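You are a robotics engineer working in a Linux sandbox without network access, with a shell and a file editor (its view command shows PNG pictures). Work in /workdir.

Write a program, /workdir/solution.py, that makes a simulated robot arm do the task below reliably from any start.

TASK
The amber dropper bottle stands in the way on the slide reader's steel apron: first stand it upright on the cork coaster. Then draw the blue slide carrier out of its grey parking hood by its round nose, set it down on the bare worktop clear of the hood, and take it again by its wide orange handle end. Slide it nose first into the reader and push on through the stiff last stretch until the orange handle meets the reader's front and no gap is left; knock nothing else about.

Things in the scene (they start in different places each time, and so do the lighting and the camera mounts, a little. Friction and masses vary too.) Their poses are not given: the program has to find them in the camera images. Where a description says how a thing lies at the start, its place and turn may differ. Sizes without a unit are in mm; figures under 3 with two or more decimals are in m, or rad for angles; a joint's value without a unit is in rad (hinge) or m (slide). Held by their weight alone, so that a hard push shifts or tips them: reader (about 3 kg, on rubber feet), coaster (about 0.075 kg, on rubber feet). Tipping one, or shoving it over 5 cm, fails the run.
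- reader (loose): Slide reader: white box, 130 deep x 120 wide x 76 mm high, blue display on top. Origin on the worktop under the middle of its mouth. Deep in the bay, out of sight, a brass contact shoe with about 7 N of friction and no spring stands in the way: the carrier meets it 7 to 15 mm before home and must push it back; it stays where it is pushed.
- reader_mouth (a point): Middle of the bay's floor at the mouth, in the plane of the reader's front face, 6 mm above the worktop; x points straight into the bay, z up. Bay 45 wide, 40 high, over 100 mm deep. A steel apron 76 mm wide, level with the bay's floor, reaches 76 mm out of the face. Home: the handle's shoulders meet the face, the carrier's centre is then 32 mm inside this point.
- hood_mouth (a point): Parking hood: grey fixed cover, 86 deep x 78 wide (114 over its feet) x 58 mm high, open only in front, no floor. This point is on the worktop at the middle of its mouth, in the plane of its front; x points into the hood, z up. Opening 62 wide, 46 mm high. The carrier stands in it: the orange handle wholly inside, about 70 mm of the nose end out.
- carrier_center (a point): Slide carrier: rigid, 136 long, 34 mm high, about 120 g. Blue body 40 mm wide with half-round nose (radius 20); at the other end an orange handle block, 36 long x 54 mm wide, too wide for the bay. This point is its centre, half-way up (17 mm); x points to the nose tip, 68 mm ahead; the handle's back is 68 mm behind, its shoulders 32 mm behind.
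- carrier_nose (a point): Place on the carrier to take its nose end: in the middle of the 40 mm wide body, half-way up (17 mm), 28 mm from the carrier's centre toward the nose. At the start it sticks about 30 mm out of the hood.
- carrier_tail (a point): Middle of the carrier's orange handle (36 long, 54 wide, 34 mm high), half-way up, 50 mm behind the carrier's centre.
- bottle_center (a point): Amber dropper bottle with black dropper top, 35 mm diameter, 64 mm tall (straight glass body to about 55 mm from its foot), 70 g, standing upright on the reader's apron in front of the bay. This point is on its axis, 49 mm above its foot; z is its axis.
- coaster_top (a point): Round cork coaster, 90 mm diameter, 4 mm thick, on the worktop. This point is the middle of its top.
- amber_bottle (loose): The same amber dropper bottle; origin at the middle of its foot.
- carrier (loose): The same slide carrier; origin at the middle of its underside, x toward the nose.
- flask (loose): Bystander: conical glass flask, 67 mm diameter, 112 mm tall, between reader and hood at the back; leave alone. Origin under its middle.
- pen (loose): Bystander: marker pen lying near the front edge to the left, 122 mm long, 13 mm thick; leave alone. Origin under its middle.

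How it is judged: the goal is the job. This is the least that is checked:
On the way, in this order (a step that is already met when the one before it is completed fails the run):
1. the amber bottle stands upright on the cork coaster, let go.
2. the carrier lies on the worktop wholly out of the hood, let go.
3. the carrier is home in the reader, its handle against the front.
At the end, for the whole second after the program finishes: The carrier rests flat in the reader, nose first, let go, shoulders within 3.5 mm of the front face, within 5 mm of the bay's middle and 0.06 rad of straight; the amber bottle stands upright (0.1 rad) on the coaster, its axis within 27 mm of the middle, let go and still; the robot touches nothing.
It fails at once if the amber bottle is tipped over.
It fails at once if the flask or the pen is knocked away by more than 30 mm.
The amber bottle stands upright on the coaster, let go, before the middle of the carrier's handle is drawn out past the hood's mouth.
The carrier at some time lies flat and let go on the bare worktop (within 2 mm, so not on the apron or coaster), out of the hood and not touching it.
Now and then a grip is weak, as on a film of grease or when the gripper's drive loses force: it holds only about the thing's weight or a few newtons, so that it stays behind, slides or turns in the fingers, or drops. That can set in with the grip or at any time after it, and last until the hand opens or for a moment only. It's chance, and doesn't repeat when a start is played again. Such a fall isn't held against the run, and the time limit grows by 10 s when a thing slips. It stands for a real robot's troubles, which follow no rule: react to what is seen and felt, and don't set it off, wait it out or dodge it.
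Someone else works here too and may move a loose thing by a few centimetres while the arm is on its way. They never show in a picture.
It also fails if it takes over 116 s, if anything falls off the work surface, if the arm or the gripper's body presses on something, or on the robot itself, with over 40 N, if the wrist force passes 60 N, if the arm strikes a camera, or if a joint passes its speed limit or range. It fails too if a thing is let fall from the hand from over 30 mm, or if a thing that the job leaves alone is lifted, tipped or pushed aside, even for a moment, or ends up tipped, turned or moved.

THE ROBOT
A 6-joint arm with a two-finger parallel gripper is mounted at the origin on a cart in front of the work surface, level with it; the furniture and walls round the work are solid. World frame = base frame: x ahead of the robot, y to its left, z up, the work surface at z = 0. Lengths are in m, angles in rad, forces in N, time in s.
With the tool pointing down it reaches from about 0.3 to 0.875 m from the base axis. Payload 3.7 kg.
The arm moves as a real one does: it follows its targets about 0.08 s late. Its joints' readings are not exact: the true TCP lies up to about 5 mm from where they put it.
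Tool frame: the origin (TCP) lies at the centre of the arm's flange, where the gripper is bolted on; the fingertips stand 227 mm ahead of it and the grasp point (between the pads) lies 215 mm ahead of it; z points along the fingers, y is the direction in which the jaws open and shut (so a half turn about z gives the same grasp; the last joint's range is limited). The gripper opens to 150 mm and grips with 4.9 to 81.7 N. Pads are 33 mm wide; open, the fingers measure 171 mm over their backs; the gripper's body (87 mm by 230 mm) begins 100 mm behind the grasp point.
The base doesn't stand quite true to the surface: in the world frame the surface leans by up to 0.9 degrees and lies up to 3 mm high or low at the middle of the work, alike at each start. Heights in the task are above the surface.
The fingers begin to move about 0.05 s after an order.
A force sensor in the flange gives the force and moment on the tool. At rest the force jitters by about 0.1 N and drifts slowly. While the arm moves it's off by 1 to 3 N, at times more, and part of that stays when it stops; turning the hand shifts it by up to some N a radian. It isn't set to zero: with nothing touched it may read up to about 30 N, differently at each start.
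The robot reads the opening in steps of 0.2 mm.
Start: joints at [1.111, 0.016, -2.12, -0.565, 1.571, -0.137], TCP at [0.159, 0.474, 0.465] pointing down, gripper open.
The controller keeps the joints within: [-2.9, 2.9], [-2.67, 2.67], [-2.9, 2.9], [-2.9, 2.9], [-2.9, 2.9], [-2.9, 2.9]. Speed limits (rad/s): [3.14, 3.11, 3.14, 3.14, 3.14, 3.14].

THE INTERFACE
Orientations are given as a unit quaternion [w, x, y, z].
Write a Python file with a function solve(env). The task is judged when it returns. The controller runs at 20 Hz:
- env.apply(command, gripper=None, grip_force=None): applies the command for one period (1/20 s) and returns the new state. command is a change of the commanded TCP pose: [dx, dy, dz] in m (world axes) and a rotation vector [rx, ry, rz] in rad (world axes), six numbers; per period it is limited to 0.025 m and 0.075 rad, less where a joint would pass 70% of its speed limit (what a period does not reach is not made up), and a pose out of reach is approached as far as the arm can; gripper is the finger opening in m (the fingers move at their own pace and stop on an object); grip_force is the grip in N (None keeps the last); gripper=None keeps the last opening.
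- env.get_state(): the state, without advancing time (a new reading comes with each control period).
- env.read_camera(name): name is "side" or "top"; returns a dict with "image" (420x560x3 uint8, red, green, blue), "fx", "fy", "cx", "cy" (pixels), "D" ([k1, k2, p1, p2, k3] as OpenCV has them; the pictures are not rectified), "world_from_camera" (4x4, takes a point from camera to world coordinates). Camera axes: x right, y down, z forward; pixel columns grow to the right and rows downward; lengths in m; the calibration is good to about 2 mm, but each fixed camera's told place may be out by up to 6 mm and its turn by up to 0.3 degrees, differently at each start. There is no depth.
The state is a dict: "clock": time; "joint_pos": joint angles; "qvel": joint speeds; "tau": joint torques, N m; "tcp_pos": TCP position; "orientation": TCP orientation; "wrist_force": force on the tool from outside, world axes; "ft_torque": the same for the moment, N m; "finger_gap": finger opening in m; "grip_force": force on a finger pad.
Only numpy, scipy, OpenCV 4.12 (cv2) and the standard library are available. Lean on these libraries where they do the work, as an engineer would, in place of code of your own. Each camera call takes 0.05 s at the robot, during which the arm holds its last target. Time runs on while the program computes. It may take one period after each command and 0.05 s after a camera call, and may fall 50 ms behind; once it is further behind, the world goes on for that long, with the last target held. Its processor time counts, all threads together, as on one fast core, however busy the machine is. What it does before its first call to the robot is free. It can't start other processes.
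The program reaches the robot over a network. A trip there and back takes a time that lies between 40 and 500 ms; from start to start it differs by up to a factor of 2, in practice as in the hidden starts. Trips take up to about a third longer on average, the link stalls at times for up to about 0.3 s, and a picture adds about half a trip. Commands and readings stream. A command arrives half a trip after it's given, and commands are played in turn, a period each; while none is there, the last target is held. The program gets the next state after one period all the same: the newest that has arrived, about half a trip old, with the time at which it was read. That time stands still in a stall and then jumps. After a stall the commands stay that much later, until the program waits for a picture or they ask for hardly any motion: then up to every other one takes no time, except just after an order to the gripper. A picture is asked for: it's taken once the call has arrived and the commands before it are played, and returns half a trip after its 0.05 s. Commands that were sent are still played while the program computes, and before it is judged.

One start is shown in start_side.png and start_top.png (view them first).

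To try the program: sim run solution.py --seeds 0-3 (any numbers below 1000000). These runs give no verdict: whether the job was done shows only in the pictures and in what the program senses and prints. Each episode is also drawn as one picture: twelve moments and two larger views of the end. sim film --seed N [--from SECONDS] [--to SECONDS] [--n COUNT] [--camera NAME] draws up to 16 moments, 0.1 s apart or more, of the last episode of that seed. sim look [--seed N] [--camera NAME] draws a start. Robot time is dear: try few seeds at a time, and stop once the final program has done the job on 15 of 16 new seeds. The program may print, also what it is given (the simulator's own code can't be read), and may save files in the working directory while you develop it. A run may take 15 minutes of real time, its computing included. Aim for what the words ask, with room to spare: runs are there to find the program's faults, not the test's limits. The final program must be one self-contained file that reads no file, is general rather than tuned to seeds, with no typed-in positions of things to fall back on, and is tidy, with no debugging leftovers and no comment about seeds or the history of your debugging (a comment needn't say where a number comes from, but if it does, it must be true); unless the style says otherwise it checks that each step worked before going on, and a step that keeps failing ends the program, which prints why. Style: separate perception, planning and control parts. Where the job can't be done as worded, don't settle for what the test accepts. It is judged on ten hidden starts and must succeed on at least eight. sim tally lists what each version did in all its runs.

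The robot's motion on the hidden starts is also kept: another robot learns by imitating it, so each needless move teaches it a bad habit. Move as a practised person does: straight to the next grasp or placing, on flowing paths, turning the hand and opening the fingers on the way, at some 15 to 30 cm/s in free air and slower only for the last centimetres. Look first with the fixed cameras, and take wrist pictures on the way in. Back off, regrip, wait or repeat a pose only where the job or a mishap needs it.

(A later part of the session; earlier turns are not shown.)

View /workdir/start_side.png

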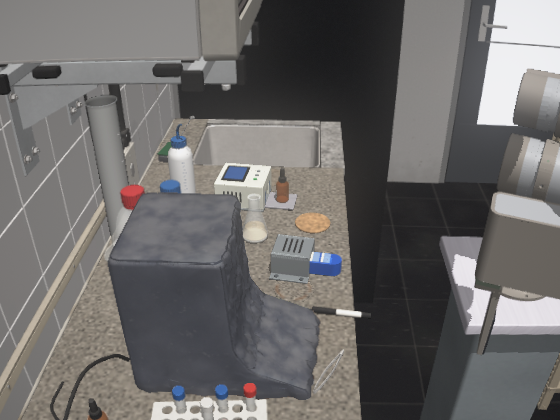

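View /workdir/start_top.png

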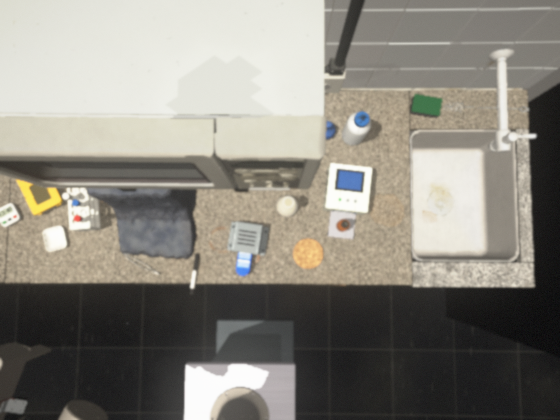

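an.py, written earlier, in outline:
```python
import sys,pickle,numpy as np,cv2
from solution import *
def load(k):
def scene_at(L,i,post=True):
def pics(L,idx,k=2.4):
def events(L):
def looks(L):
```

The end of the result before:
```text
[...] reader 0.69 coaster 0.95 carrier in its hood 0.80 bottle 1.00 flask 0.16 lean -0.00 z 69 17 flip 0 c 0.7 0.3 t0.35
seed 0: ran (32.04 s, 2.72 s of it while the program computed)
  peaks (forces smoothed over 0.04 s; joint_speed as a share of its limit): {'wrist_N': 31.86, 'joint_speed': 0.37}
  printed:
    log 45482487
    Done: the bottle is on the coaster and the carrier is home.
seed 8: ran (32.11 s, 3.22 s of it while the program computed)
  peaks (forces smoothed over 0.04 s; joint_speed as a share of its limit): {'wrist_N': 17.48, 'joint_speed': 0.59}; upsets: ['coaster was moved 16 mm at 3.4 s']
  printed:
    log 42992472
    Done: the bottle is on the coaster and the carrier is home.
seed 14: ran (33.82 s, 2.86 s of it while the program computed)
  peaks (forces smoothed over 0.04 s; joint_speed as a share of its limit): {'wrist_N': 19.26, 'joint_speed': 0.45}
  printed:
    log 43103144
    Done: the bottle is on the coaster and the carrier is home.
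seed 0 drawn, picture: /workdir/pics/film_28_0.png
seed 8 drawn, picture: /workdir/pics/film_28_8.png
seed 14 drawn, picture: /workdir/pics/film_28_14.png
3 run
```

```bash
cd /workdir; python3 an.py 45482487 | tail -28;  python3 -c "
from an import *
L=load('45482487');e=[e for e in L['ev'] if e[0]=='slide'][-1];steps(L,e[3],e[4]-45,3);steps(L,e[4]-45,e[4]+12)"; python3 an.py 42992472
```

View /workdir/v.png

```text
take       12.38-12.97 [187:199] [444.2  14.3  20.8   9.4] Fmax [0.3 0.6 1. ] gap 40.0 grip 22.0 
follow     12.97-13.22 [199:204] [444.2  14.3  24.8   9.4] Fmax [ 0.5  0.3 -1. ] gap 40.0 grip 22.0 
slide      13.22-14.28 [204:225] [360.7   4.8  30.8   9.4] Fmax [-1.3 -0.9 -2.4] gap 40.0 grip 22.0 
look       14.28-14.53 [225:225] [360.7   4.8  30.8   9.4] Fmax [0. 0. 0.] gap 40.0 grip 22.0 
follow     14.53-16.68 [225:259] [517.6 -82.4  22.5 -69.1] Fmax [-1.8  1.7 -2.7] gap 40.0 grip 22.0 
touch_down 16.68-17.18 [259:269] [517.6 -82.4  21.7 -69.1] Fmax [-3.3  1.2 12. ] gap 40.0 grip 22.0 
release    17.18-17.38 [269:273] [517.6 -82.4  21.7 -69.1] Fmax [-3.7  1.3 15. ] gap 40.5 grip 0.0 
look       17.38-17.88 [273:273] [517.6 -82.4  21.7 -69.1] Fmax [0. 0. 0.] gap 40.5 grip 0.0 
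follow     17.88-19.00 [273:292] [ 583.7 -137.4   20.9  -69.5] Fmax [-1.6  1.   2.2] gap 75.9 grip 0.0 
take       19.00-19.45 [292:301] [ 583.7 -137.4   20.9  -69.5] Fmax [-0.9  0.6  2.4] gap 54.0 grip 22.0 
follow     19.45-19.80 [301:308] [ 583.7 -137.4   35.9  -69.5] Fmax [-0.9  1.   4.1] gap 54.0 grip 22.0 
look       19.80-20.05 [308:308] [ 583.7 -137.4   35.9  -69.5] Fmax [0. 0. 0.] gap 54.0 grip 22.0 
follow     20.05-23.35 [308:368] [ 346.2 -244.5   29.5 -348.7] Fmax [4.1 3.7 5.3] gap 54.0 grip 22.0 
look       23.35-23.85 [368:368] [ 346.2 -244.5   29.5 -348.7] Fmax [0. 0. 0.] gap 54.0 grip 22.0 
slide      23.85-28.31 [368:446] [ 455.3 -283.6   29.8 -348.7] Fmax [-15.3   6.9  10.5] gap 54.0 grip 22.0 0.00557680632027413
release    28.31-28.51 [446:450] [ 455.3 -283.6   29.8 -348.7] Fmax [-20.8   9.9  17.6] gap 54.0 grip 22.0 
follow     28.51-29.66 [450:473] [ 395.9 -246.6  140.  -348.7] Fmax [-23.4  11.1  20.4] gap 75.9 grip 0.0 
look       29.66-30.52 [473:473] [ 395.9 -246.6  140.  -348.7] Fmax [0. 0. 0.] gap 75.9 grip 0.0 
1 t=4.9 2 reader [-2.4  2.5 -0.5] coaster [-2.3  2.5] bottle [-2.4  2.5] carrier [-2.2  2.3 -0.1] hand [ 0.3 -0.2  1.2 -0.5]
2 t=7.2 1 reader [ 0.   0.1 -0.2] coaster [0. 0.] bottle(held) [-0.8 -0.   0.2  0.  -1.5] carrier [ 0.  -0.  -0.9] hand [ 0.1 -0.   0.1 -0.2]
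3 t=8.6 1 reader [-0.1  0.3  0. ] coaster [-0.1  0.3] bottle(held) [ 0.7 -0.   0.6 -0.   3.1] carrier [-0.1  0.3 -0.8] hand [ 0.  -0.1  1.1 -0.1]
4 t=11.3 2 reader [-0.  -0.   0.2] coaster [-0. -0.] bottle [ 0.6 -0.2] carrier [-0.  -0.1 -1.2] hand [ 0.1  0.2  1.3 -1. ]
5 t=14.5 1 reader [-0.3 -0.   0.5] coaster [-0.3 -0. ] bottle [-0.1 -0.1] carrier(held) [ 0.3 -0.1 -1.  -0.7  3.9] hand [ 0.7 -0.1  0.3 -0.8]
6 t=17.9 2 reader [ 0.2 -0.2  0.1] coaster [ 0.2 -0.2] bottle [ 0.2 -0.1] carrier [-0.5  0.4 -3.8] hand [-0.5  0.4  0.7 -0.7]
7 t=20.1 1 reader [-0.  -0.1  0.1] coaster [-0.  -0.1] bottle [ 0. -0.] carrier(held) [ 0.2 -0.1 -1.4 -0.9  2.2] hand [-0.1 -0.  -0.1  0. ]
8 t=23.9 2 reader [0.1 0.2 0.2] coaster [0.1 0.2] bottle [0.1 0.1] carrier(held) [-1.4 -0.1 -0.1 -0.3 -2.1] hand [-0.2  0.1  1.4  0.4]
9 t=30.5 2 reader [0.1 0.1 0.6] coaster [-0.   0.1] bottle [0.  0.1] carrier [ 2.4 -1.3  1.1] hand [-0.3  0.1  1.7  0.1]
final shoulders [ 1.  -0.6 23.9] 0.46861190406577435 bottle [ 0.8 -0.2]
368 24.46 [ 347.2 -244.8   29.5 -348.7] [-1.   0.4  0.8] [-0.5 -0.5  1.9] [-13.1  -3.2 -12.3] 34.0 54.0 22.0
371 24.61 [ 352.1 -246.5   29.5 -348.7] [-5.9  2.2  0.8] [-0.3 -0.3  2.1] [-17.6  -3.7 -10.6] 34.0 54.0 22.0
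374 24.76 [ 357.1 -248.2   29.5 -348.7] [-7.8  3.4 -0.1] [-2.2  1.2  2.7] [14.   1.  -3.2] 34.0 54.0 22.0
377 24.91 [ 362.  -250.    29.6 -348.7] [-7.2  3.2  0. ] [-1.2  0.9  1.3] [11.5  4.1 -4.8] 34.0 54.0 22.0
380 25.06 [ 367.  -251.8   29.6 -348.7] [-7.2  3.2  0.2] [-0.2  0.3 -0.3] [10.5 10.1 -2.8] 34.0 54.0 22.0
383 25.21 [ 371.9 -253.6   29.6 -348.7] [-7.2  3.1  0.3] [-0.2  0.6 -1.1] [12.  16.8 -2.8] 34.0 54.0 22.0
386 25.36 [ 376.9 -255.4   29.6 -348.7] [-7.2  3.   0.4] [ 0.1  0.6 -1.9] [12.9 17.4 -2.3] 34.0 54.0 22.0
389 25.51 [ 382.6 -257.4   29.6 -348.7] [-8.   3.2  0.5] [ 0.1  0.1 -1.4] [12.8 21.2 -4.6] 34.0 54.0 22.0
392 25.66 [ 391.3 -260.6   29.6 -348.7] [-11.5   4.5   0.5] [-0.   0.8 -1.8] [13.4 19.6 -2.5] 34.0 54.0 22.0
395 25.81 [ 402.6 -264.6   29.6 -348.7] [-15.3   5.7   0.9] [-0.5  0.4 -1.7] [13.2 21.1 -3.5] 34.0 54.0 22.0
398 25.96 [ 413.9 -268.7   29.6 -348.7] [-15.5   5.6   1.4] [ 0.5 -0.2 -1.3] [10.5 17.  -2. ] 34.0 54.0 22.0
401 26.11 [ 425.2 -272.8   29.6 -348.7] [-15.5   5.8   1.1] [ 0.6 -0.1 -1.4] [13.1 17.6 -2.9] 34.0 54.0 22.0
402 26.16 [ 428.9 -274.1   29.6 -348.7] [-15.6   5.8   0.9] [ 0.5 -0.6 -2.9] [10.3 18.2 -2.7] 34.0 54.0 22.0
403 26.21 [ 432.6 -275.4   29.5 -348.7] [-15.6   5.9   0.8] [-0.3 -0.2 -2.7] [10.9 20.  -3.8] 34.0 54.0 22.0
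404 26.26 [ 435.5 -276.5   29.5 -348.7] [-14.8   5.6   0.8] [-0.   0.3 -2.2] [13.3 19.3 -3.2] 34.0 54.0 22.0
405 26.31 [ 437.7 -277.3   29.5 -348.7] [-13.3   5.    0.7] [ 0.2  0.1 -2.4] [11.6 18.9 -1.8] 34.0 54.0 22.0
406 26.36 [ 439.4 -277.9   29.5 -348.7] [-11.3   4.3   0.7] [ 0.1 -0.3 -2.2] [11.8 17.5 -3.8] 34.0 54.0 22.0
407 26.41 [ 440.8 -278.4   29.5 -348.7] [-9.   3.5  0.7] [ 0.1 -0.1 -1.9] [12.4 17.  -3.3] 34.0 54.0 22.0
408 26.46 [ 441.8 -278.7   29.5 -348.7] [-6.8  2.7  0.8] [ 0.5 -0.1 -1.9] [ 8.7 11.9 -2.7] 34.0 54.0 22.0
409 26.51 [ 442.8 -279.1   29.5 -348.7] [-5.4  2.1  0.8] [ 0.3  0.4 -1.5] [ 8.3 16.8 -2.5] 34.0 54.0 22.0
410 26.56 [ 443.8 -279.5   29.5 -348.7] [-4.7  1.9  0.7] [ 0.4  0.7 -2. ] [11.  14.7 -3.4] 34.0 54.0 22.0
411 26.61 [ 444.8 -279.8   29.5 -348.7] [-4.4  1.9  0.6] [ 0.1  0.  -1.9] [10.9 16.3 -3.1] 34.0 54.0 22.0
412 26.66 [ 445.8 -280.2   29.5 -348.7] [-4.4  1.9  0.5] [-0.2  0.7 -1.8] [12.5 18.3 -4.3] 34.0 54.0 22.0
413 26.71 [ 446.7 -280.5   29.5 -348.7] [-4.5  1.9  0.5] [-0.1  0.4 -2.4] [11.7 18.2 -3.2] 34.0 54.0 22.0
414 26.76 [ 447.7 -280.9   29.5 -348.7] [-4.5  1.9  0.5] [ 0.2 -0.3 -2.5] [11.2 17.5 -2.6] 34.0 54.0 22.0
415 26.81 [ 448.6 -281.2   29.5 -348.7] [-4.4  1.9  0.5] [ 0.1 -0.1 -2.1] [11.9 18.7 -2.4] 34.0 54.0 22.0
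416 26.86 [ 449.5 -281.5   29.5 -348.7] [-4.3  1.8  0.6] [-0.4 -0.1 -2. ] [ 9.4 18.6 -3.2] 34.0 54.0 22.0
417 26.91 [ 450.4 -281.8   29.5 -348.7] [-4.2  1.7  0.6] [-0.1  0.5 -2.2] [10.7 17.8 -1.8] 34.0 54.0 22.0
418 26.92 [ 451.3 -282.1   29.5 -348.7] [-4.9  2.   0.6] [-0.   0.2 -2.2] [10.8 19.  -2.1] 34.0 54.0 22.0
419 26.92 [ 452.1 -282.5   29.5 -348.7] [-5.8  2.3  0.6] [-0.   0.2 -2.2] [10.8 19.  -2.1] 34.0 54.0 22.0
420 26.92 [ 453.  -282.8   29.5 -348.7] [-6.6  2.6  0.6] [-0.   0.2 -2.2] [10.8 19.  -2.1] 34.0 54.0 22.0
421 26.92 [ 453.6 -283.    29.5 -348.7] [-7.3  2.8  0.6] [-0.   0.2 -2.2] [10.8 19.  -2.1] 34.0 54.0 22.0
422 27.16 [ 454.2 -283.2   29.5 -348.7] [-5.2  2.1  0.4] [-1.6  1.2 -1.1] [29.3 53.  -4. ] 34.0 54.0 22.0
423 27.21 [ 454.6 -283.3   29.5 -348.7] [-5.7  2.2  0.4] [-1.8  1.2 -1.1] [27.2 53.9 -2.7] 34.0 54.0 22.0
424 27.26 [ 455.  -283.5   29.5 -348.7] [-6.   2.3  0.4] [-2.7  1.9 -1. ] [40.6 79.3 -1.2] 34.0 54.0 22.0
425 27.31 [ 455.2 -283.6   29.5 -348.7] [-6.2  2.5  0.2] [-7.5  3.2  1.5] [ 72.8 167.3  -2.6] 34.0 54.0 22.0
426 27.36 [ 455.4 -283.6   29.5 -348.7] [-5.9  2.3  0.1] [-8.4  3.6  3.5] [ 80.8 170.3   2.1] 34.0 54.0 22.0
427 27.41 [ 455.6 -283.7   29.5 -348.7] [-5.3  2.1  0.2] [-7.7  3.8  3.3] [ 85.1 164.1   3.3] 34.0 54.0 22.0
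428 27.46 [ 455.8 -283.8   29.5 -348.7] [-4.6  1.9  0.2] [-7.9  3.8  3.2] [ 82.6 166.7   3. ] 34.0 54.0 22.0
429 27.51 [ 456.  -283.9   29.5 -348.7] [-4.   1.6  0.2] [-7.4  4.3  3.4] [ 81.9 164.    3.5] 34.0 54.0 22.0
430 27.56 [ 456.2 -283.9   29.6 -348.7] [-3.5  1.5  0.1] [-7.8  3.8  3.1] [ 80.3 166.1   0.4] 34.0 54.0 22.0
431 27.61 [ 456.4 -284.    29.6 -348.7] [-3.2  1.4  0.1] [-8.   4.   3.2] [ 81.6 162.5   1.5] 34.0 54.0 22.0
432 27.66 [ 456.6 -284.1   29.6 -348.7] [-3.   1.3  0.1] [-7.9  4.1  3. ] [ 83.2 165.1   1.5] 34.0 54.0 22.0
433 27.71 [ 456.8 -284.1   29.6 -348.7] [-2.9  1.3  0.1] [-8.1  4.   3.2] [ 81.3 162.    3.6] 34.0 54.0 22.0
434 27.76 [ 457.  -284.2   29.6 -348.7] [-2.9  1.2  0.1] [-8.   3.9  2.8] [ 80.7 162.    0.9] 34.0 54.0 22.0
435 27.81 [ 457.1 -284.3   29.6 -348.7] [-2.9  1.2  0.1] [-7.9  3.7  3. ] [ 79.9 160.7   1.9] 34.0 54.0 22.0
436 27.86 [ 457.3 -284.3   29.6 -348.7] [-2.9  1.2  0.1] [-8.1  3.7  2.8] [ 81.3 161.8   0.5] 34.0 54.0 22.0
437 27.91 [ 457.5 -284.4   29.7 -348.7] [-2.9  1.3  0.1] [-7.9  3.6  2.7] [ 80.  162.    2.1] 34.0 54.0 22.0
438 27.96 [ 457.7 -284.5   29.7 -348.7] [-2.9  1.3  0.1] [-8.2  3.6  2.4] [ 78.  162.4   1.3] 34.0 54.0 22.0
439 28.01 [ 457.9 -284.5   29.7 -348.7] [-2.9  1.3  0.1] [-8.3  3.5  2.6] [ 78.4 161.5   1.3] 34.0 54.0 22.0
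440 28.06 [ 458.1 -284.6   29.7 -348.7] [-2.9  1.3  0.1] [-7.8  3.6  2.7] [ 78.4 161.9  -1.6] 34.0 54.0 22.0
441 28.11 [ 458.3 -284.7   29.7 -348.7] [-3.   1.3  0. ] [-9.2  4.   3. ] [ 84.9 188.8   1.7] 34.0 54.0 22.0
442 28.16 [ 458.5 -284.7   29.7 -348.7] [-3.1  1.3 -0. ] [-10.2   4.4   4. ] [ 95.6 207.    3.9] 34.0 54.0 22.0
443 28.21 [ 458.6 -284.8   29.7 -348.7] [-3.3  1.4 -0.1] [-12.    5.6   6.3] [123.5 248.9   4.2] 34.0 54.0 22.0
444 28.26 [ 458.8 -284.9   29.8 -348.7] [-3.5  1.4 -0.2] [-13.8   6.4   8.2] [149.3 285.3   7.1] 34.0 54.0 22.0
445 28.31 [ 455.3 -283.6   29.8 -348.7] [ 0.1  0.1 -0.2] [-15.3   6.9  10.5] [174.  322.4   7.3] 34.0 54.0 22.0
446 28.36 [ 455.3 -283.6   29.8 -348.7] [ 0.1  0.1 -0.2] [-16.7   7.9  12.8] [196.6 358.5   3.2] 76.0 54.0 22.0
447 28.41 [ 455.3 -283.6   29.8 -348.7] [ 0.1  0.1 -0.3] [-17.8   8.3  14.1] [210.3 384.8   3. ] 76.0 54.0 22.0
448 28.46 [ 455.3 -283.6   29.8 -348.7] [ 0.1  0.1 -0.3] [-19.5   9.5  15.6] [237.3 422.8   5.7] 76.0 54.0 22.0
449 28.51 [ 455.3 -283.6   29.8 -348.7] [ 0.2  0.1 -0.3] [-20.8   9.9  17.6] [255.  456.8   6.5] 76.0 54.0 22.0
450 28.56 [ 455.3 -283.6   30.  -348.7] [ 0.2  0.  -0.6] [-22.2  10.4  19.5] [277.1 492.6  13.6] 76.0 54.0 22.0
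451 28.61 [ 455.3 -283.6   31.2 -348.7] [ 0.2  0.  -1.8] [-23.4  11.1  20.4] [287.8 511.7  11.9] 76.0 54.0 22.0
452 28.66 [ 455.3 -283.6   34.1 -348.7] [ 0.4 -0.  -4.6] [-13.8   6.2  11.9] [167.9 311.6   7.4] 76.0 54.0 22.0
453 28.71 [ 455.3 -283.6   39.1 -348.7] [ 0.3  0.2 -9.4] [-0.6  0.4 -0.9] [ 4.  23.9 -2.9] 76.0 54.2 0.4
454 28.76 [ 455.3 -283.6   46.2 -348.7] [  0.4   0.7 -16.4] [0.3 1.2 0.2] [13.3  8.1 -4.3] 76.0 58.8 0.0
455 28.81 [ 455.3 -283.6   55.  -348.7] [  0.3   0.7 -25.2] [0.2 1.1 0. ] [11.3 10.3 -3.9] 76.0 66.2 0.0
456 28.86 [ 455.3 -283.6   64.8 -348.7] [  0.4   0.7 -34.9] [ 0.2  1.1 -0.1] [10.9  9.6 -4.8] 76.0 72.4 0.0
457 28.91 [ 455.3 -283.6   74.8 -348.7] [  0.4   0.7 -44.8] [ 0.1  1.  -0.2] [12.5  8.8 -3.6] 76.0 74.7 0.0
follow      0.43- 4.34 [0:70] [ 536.8 -310.6  127.     0.2] Fmax [-3.   5.3 -1.6] gap 66.0 grip 0.0 
look        4.34- 4.84 [70:70] [ 536.8 -310.6  127.     0.2] Fmax [0. 0. 0.] gap 66.0 grip 0.0 
follow      4.84- 6.03 [70:91] [ 538.8 -304.9   41.8    0.3] Fmax [-2.   4.4  1.8] gap 66.0 grip 0.0 
take        6.03- 6.58 [91:102] [ 538.8 -304.9   41.8    0.3] Fmax [-1.4  3.4 -0.3] gap 34.3 grip 15.0 
follow      6.58- 6.93 [102:109] [ 538.8 -304.9   56.8    0.3] Fmax [-1.1  4.1 -2.1] gap 34.3 grip 15.0 
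look        6.93- 7.18 [109:109] [ 538.8 -304.9   56.8    0.3] Fmax [0. 0. 0.] gap 34.3 grip 15.0 
follow      7.18- 8.69 [109:136] [ 518.6 -108.3   52.    -3. ] Fmax [-2.1  4.8 -1.5] gap 34.3 grip 15.0 
look        8.69- 8.94 [136:136] [ 518.6 -108.3   52.    -3. ] Fmax [0. 0. 0.] gap 34.3 grip 15.0 
follow      8.94- 9.42 [136:143] [ 518.8 -107.8   41.5   -3. ] Fmax [-1.2  4.5 -1.1] gap 34.3 grip 15.0 
touch_down  9.42- 9.97 [143:154] [ 518.8 -107.8   40.6   -3. ] Fmax [-2.7  0.7  8.6] gap 34.3 grip 15.0 
release     9.97-10.17 [154:158] [ 518.8 -107.8   40.6   -3. ] Fmax [-4.8  1.5 14. ] gap 35.0 grip 0.0 
follow     10.17-11.57 [158:186] [570.4  54.3  91.8  -7.5] Fmax [ 1.1 -1.8  1.7] gap 75.9 grip 0.0 
look       11.57-12.07 [186:186] [570.4  54.3  91.8  -7.5] Fmax [0. 0. 0.] gap 75.9 grip 0.0 
follow     12.07-13.20 [186:205] [570.3  54.6  26.8  -7.4] Fmax [ 1.8 -0.8  1.4] gap 75.9 grip 0.0 
take       13.20-13.80 [205:217] [570.3  54.6  26.8  -7.4] Fmax [ 1.2 -0.6 -0.8] gap 40.0 grip 22.0 
follow     13.80-14.05 [217:222] [570.3  54.6  30.8  -7.4] Fmax [ 0.9 -0.2 -2. ] gap 40.0 grip 22.0 
slide      14.05-15.05 [222:242] [491.9  59.6  36.8  -7.4] Fmax [ 1.2 -0.7 -2. ] gap 40.0 grip 22.0 
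look       15.05-15.30 [242:242] [491.9  59.6  36.8  -7.4] Fmax [0. 0. 0.] gap 40.0 grip 22.0 
follow     15.30-18.02 [242:279] [ 415.4 -131.6   28.  -138.3] Fmax [-3.1  5.  -1.6] gap 40.0 grip 22.0 
touch_down 18.02-18.48 [279:288] [ 415.4 -131.6   27.7 -138.3] Fmax [-1.5  1.9  8.2] gap 40.0 grip 22.0 
release    18.48-18.68 [288:292] [ 415.4 -131.6   27.7 -138.3] Fmax [-2.4  3.1 14.2] gap 40.5 grip 0.0 
look       18.68-19.18 [292:292] [ 415.4 -131.6   27.7 -138.3] Fmax [0. 0. 0.] gap 40.5 grip 0.0 
follow     19.18-20.41 [292:313] [ 432.3 -215.1   20.9 -138.2] Fmax [-1.5  2.7  1.4] gap 75.9 grip 0.0 
take       20.41-20.86 [313:322] [ 432.3 -215.1   20.9 -138.2] Fmax [-1.5  1.7  1.2] gap 54.0 grip 22.0 
follow     20.86-21.21 [322:329] [ 432.3 -215.1   35.9 -138.2] Fmax [-2.3  2.1  5.3] gap 54.0 grip 22.0 
look       21.21-21.46 [329:329] [ 432.3 -215.1   35.9 -138.2] Fmax [0. 0. 0.] gap 54.0 grip 22.0 
follow     21.46-23.51 [329:364] [ 446.1 -295.8   29.5 -313.8] Fmax [-1.8  6.  -2.3] gap 54.0 grip 22.0 
look       23.51-24.01 [364:364] [ 446.1 -295.8   29.5 -313.8] Fmax [0. 0. 0.] gap 54.0 grip 22.0 
slide      24.01-28.73 [364:445] [ 561.9 -295.2   29.5 -313.8] Fmax [-16.5   2.6   7.6] gap 54.0 grip 22.0 0.005316053057416448
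release    28.73-28.93 [445:449] [ 561.9 -295.2   29.5 -313.8] Fmax [-14.7   1.9   5.5] gap 54.5 grip 0.0 
follow     28.93-30.08 [449:472] [ 500.  -262.6  140.  -313.8] Fmax [1.5 1.  1.9] gap 75.9 grip 0.0 
look       30.08-30.57 [472:472] [ 500.  -262.6  140.  -313.8] Fmax [0. 0. 0.] gap 75.9 grip 0.0 
1 t=4.8 2 reader [1.8 5.6 0.5] coaster [11.1 18.4] bottle [2.  5.7] carrier [1.8 5.3 0.8] hand [-0.3 -0.7  1.6  0.1]
2 t=7.2 1 reader [ 0.1  0.1 -0.2] coaster [0. 0.] bottle(held) [-0.1 -0.   0.1  0.   0.1] carrier [0.  0.1 0.8] hand [-0.  -0.   0.2 -0. ]
3 t=8.9 1 reader [ 0.2  0.5 -0.3] coaster [0.2 0.5] bottle(held) [ 0.4 -0.   1.2 -0.   1.9] carrier [0.2 0.5 0.4] hand [-0.3 -0.2  1.2  0.3]
4 t=12.1 2 reader [-0.1  0.4  0.3] coaster [-0.1  0.3] bottle [ 1.5 -0.7] carrier [-0.1  0.4  0.7] hand [ 0.   0.2  1.2 -1.2]
5 t=15.3 1 reader [-0.3 -0.   0.5] coaster [-0.4 -0. ] bottle [ 0.2 -0. ] carrier(held) [ 0.1 -0.1 -1.2 -0.1 -0.9] hand [ 0.7 -0.2  0.7 -0.8]
6 t=19.2 2 reader [0.1 0.1 0.1] coaster [0.1 0.1] bottle [ 0.1 -0.3] carrier [0.6 1.9 0.7] hand [-0.8 -0.   0.4  0.3]
7 t=21.5 1 reader [-0.  -0.   0.2] coaster [-0.1 -0. ] bottle [-0.  -0.1] carrier(held) [ 1.3 -0.1 -1.1 -1.6 -5.2] hand [-0.2 -0.  -0.2  0. ]
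8 t=24.0 2 reader [ 0.1  0.2 -0. ] coaster [0.  0.2] bottle [0. 0.] carrier(held) [-1.1 -0.1  0.5  0.4 -5.4] hand [-0.1 -0.1  0.8 -0.7]
9 t=30.6 2 reader [ 0.2  0.1 -0.6] coaster [-0.1  0.2] bottle [-0.1  0.1] carrier [ 1.2 -0.6  2.9] hand [ 0.3 -0.2  1.5 -0.9]
final shoulders [-0.4 -0.8 24.6] 3.5315235135180423 bottle [ 2.3 -1.7]
```

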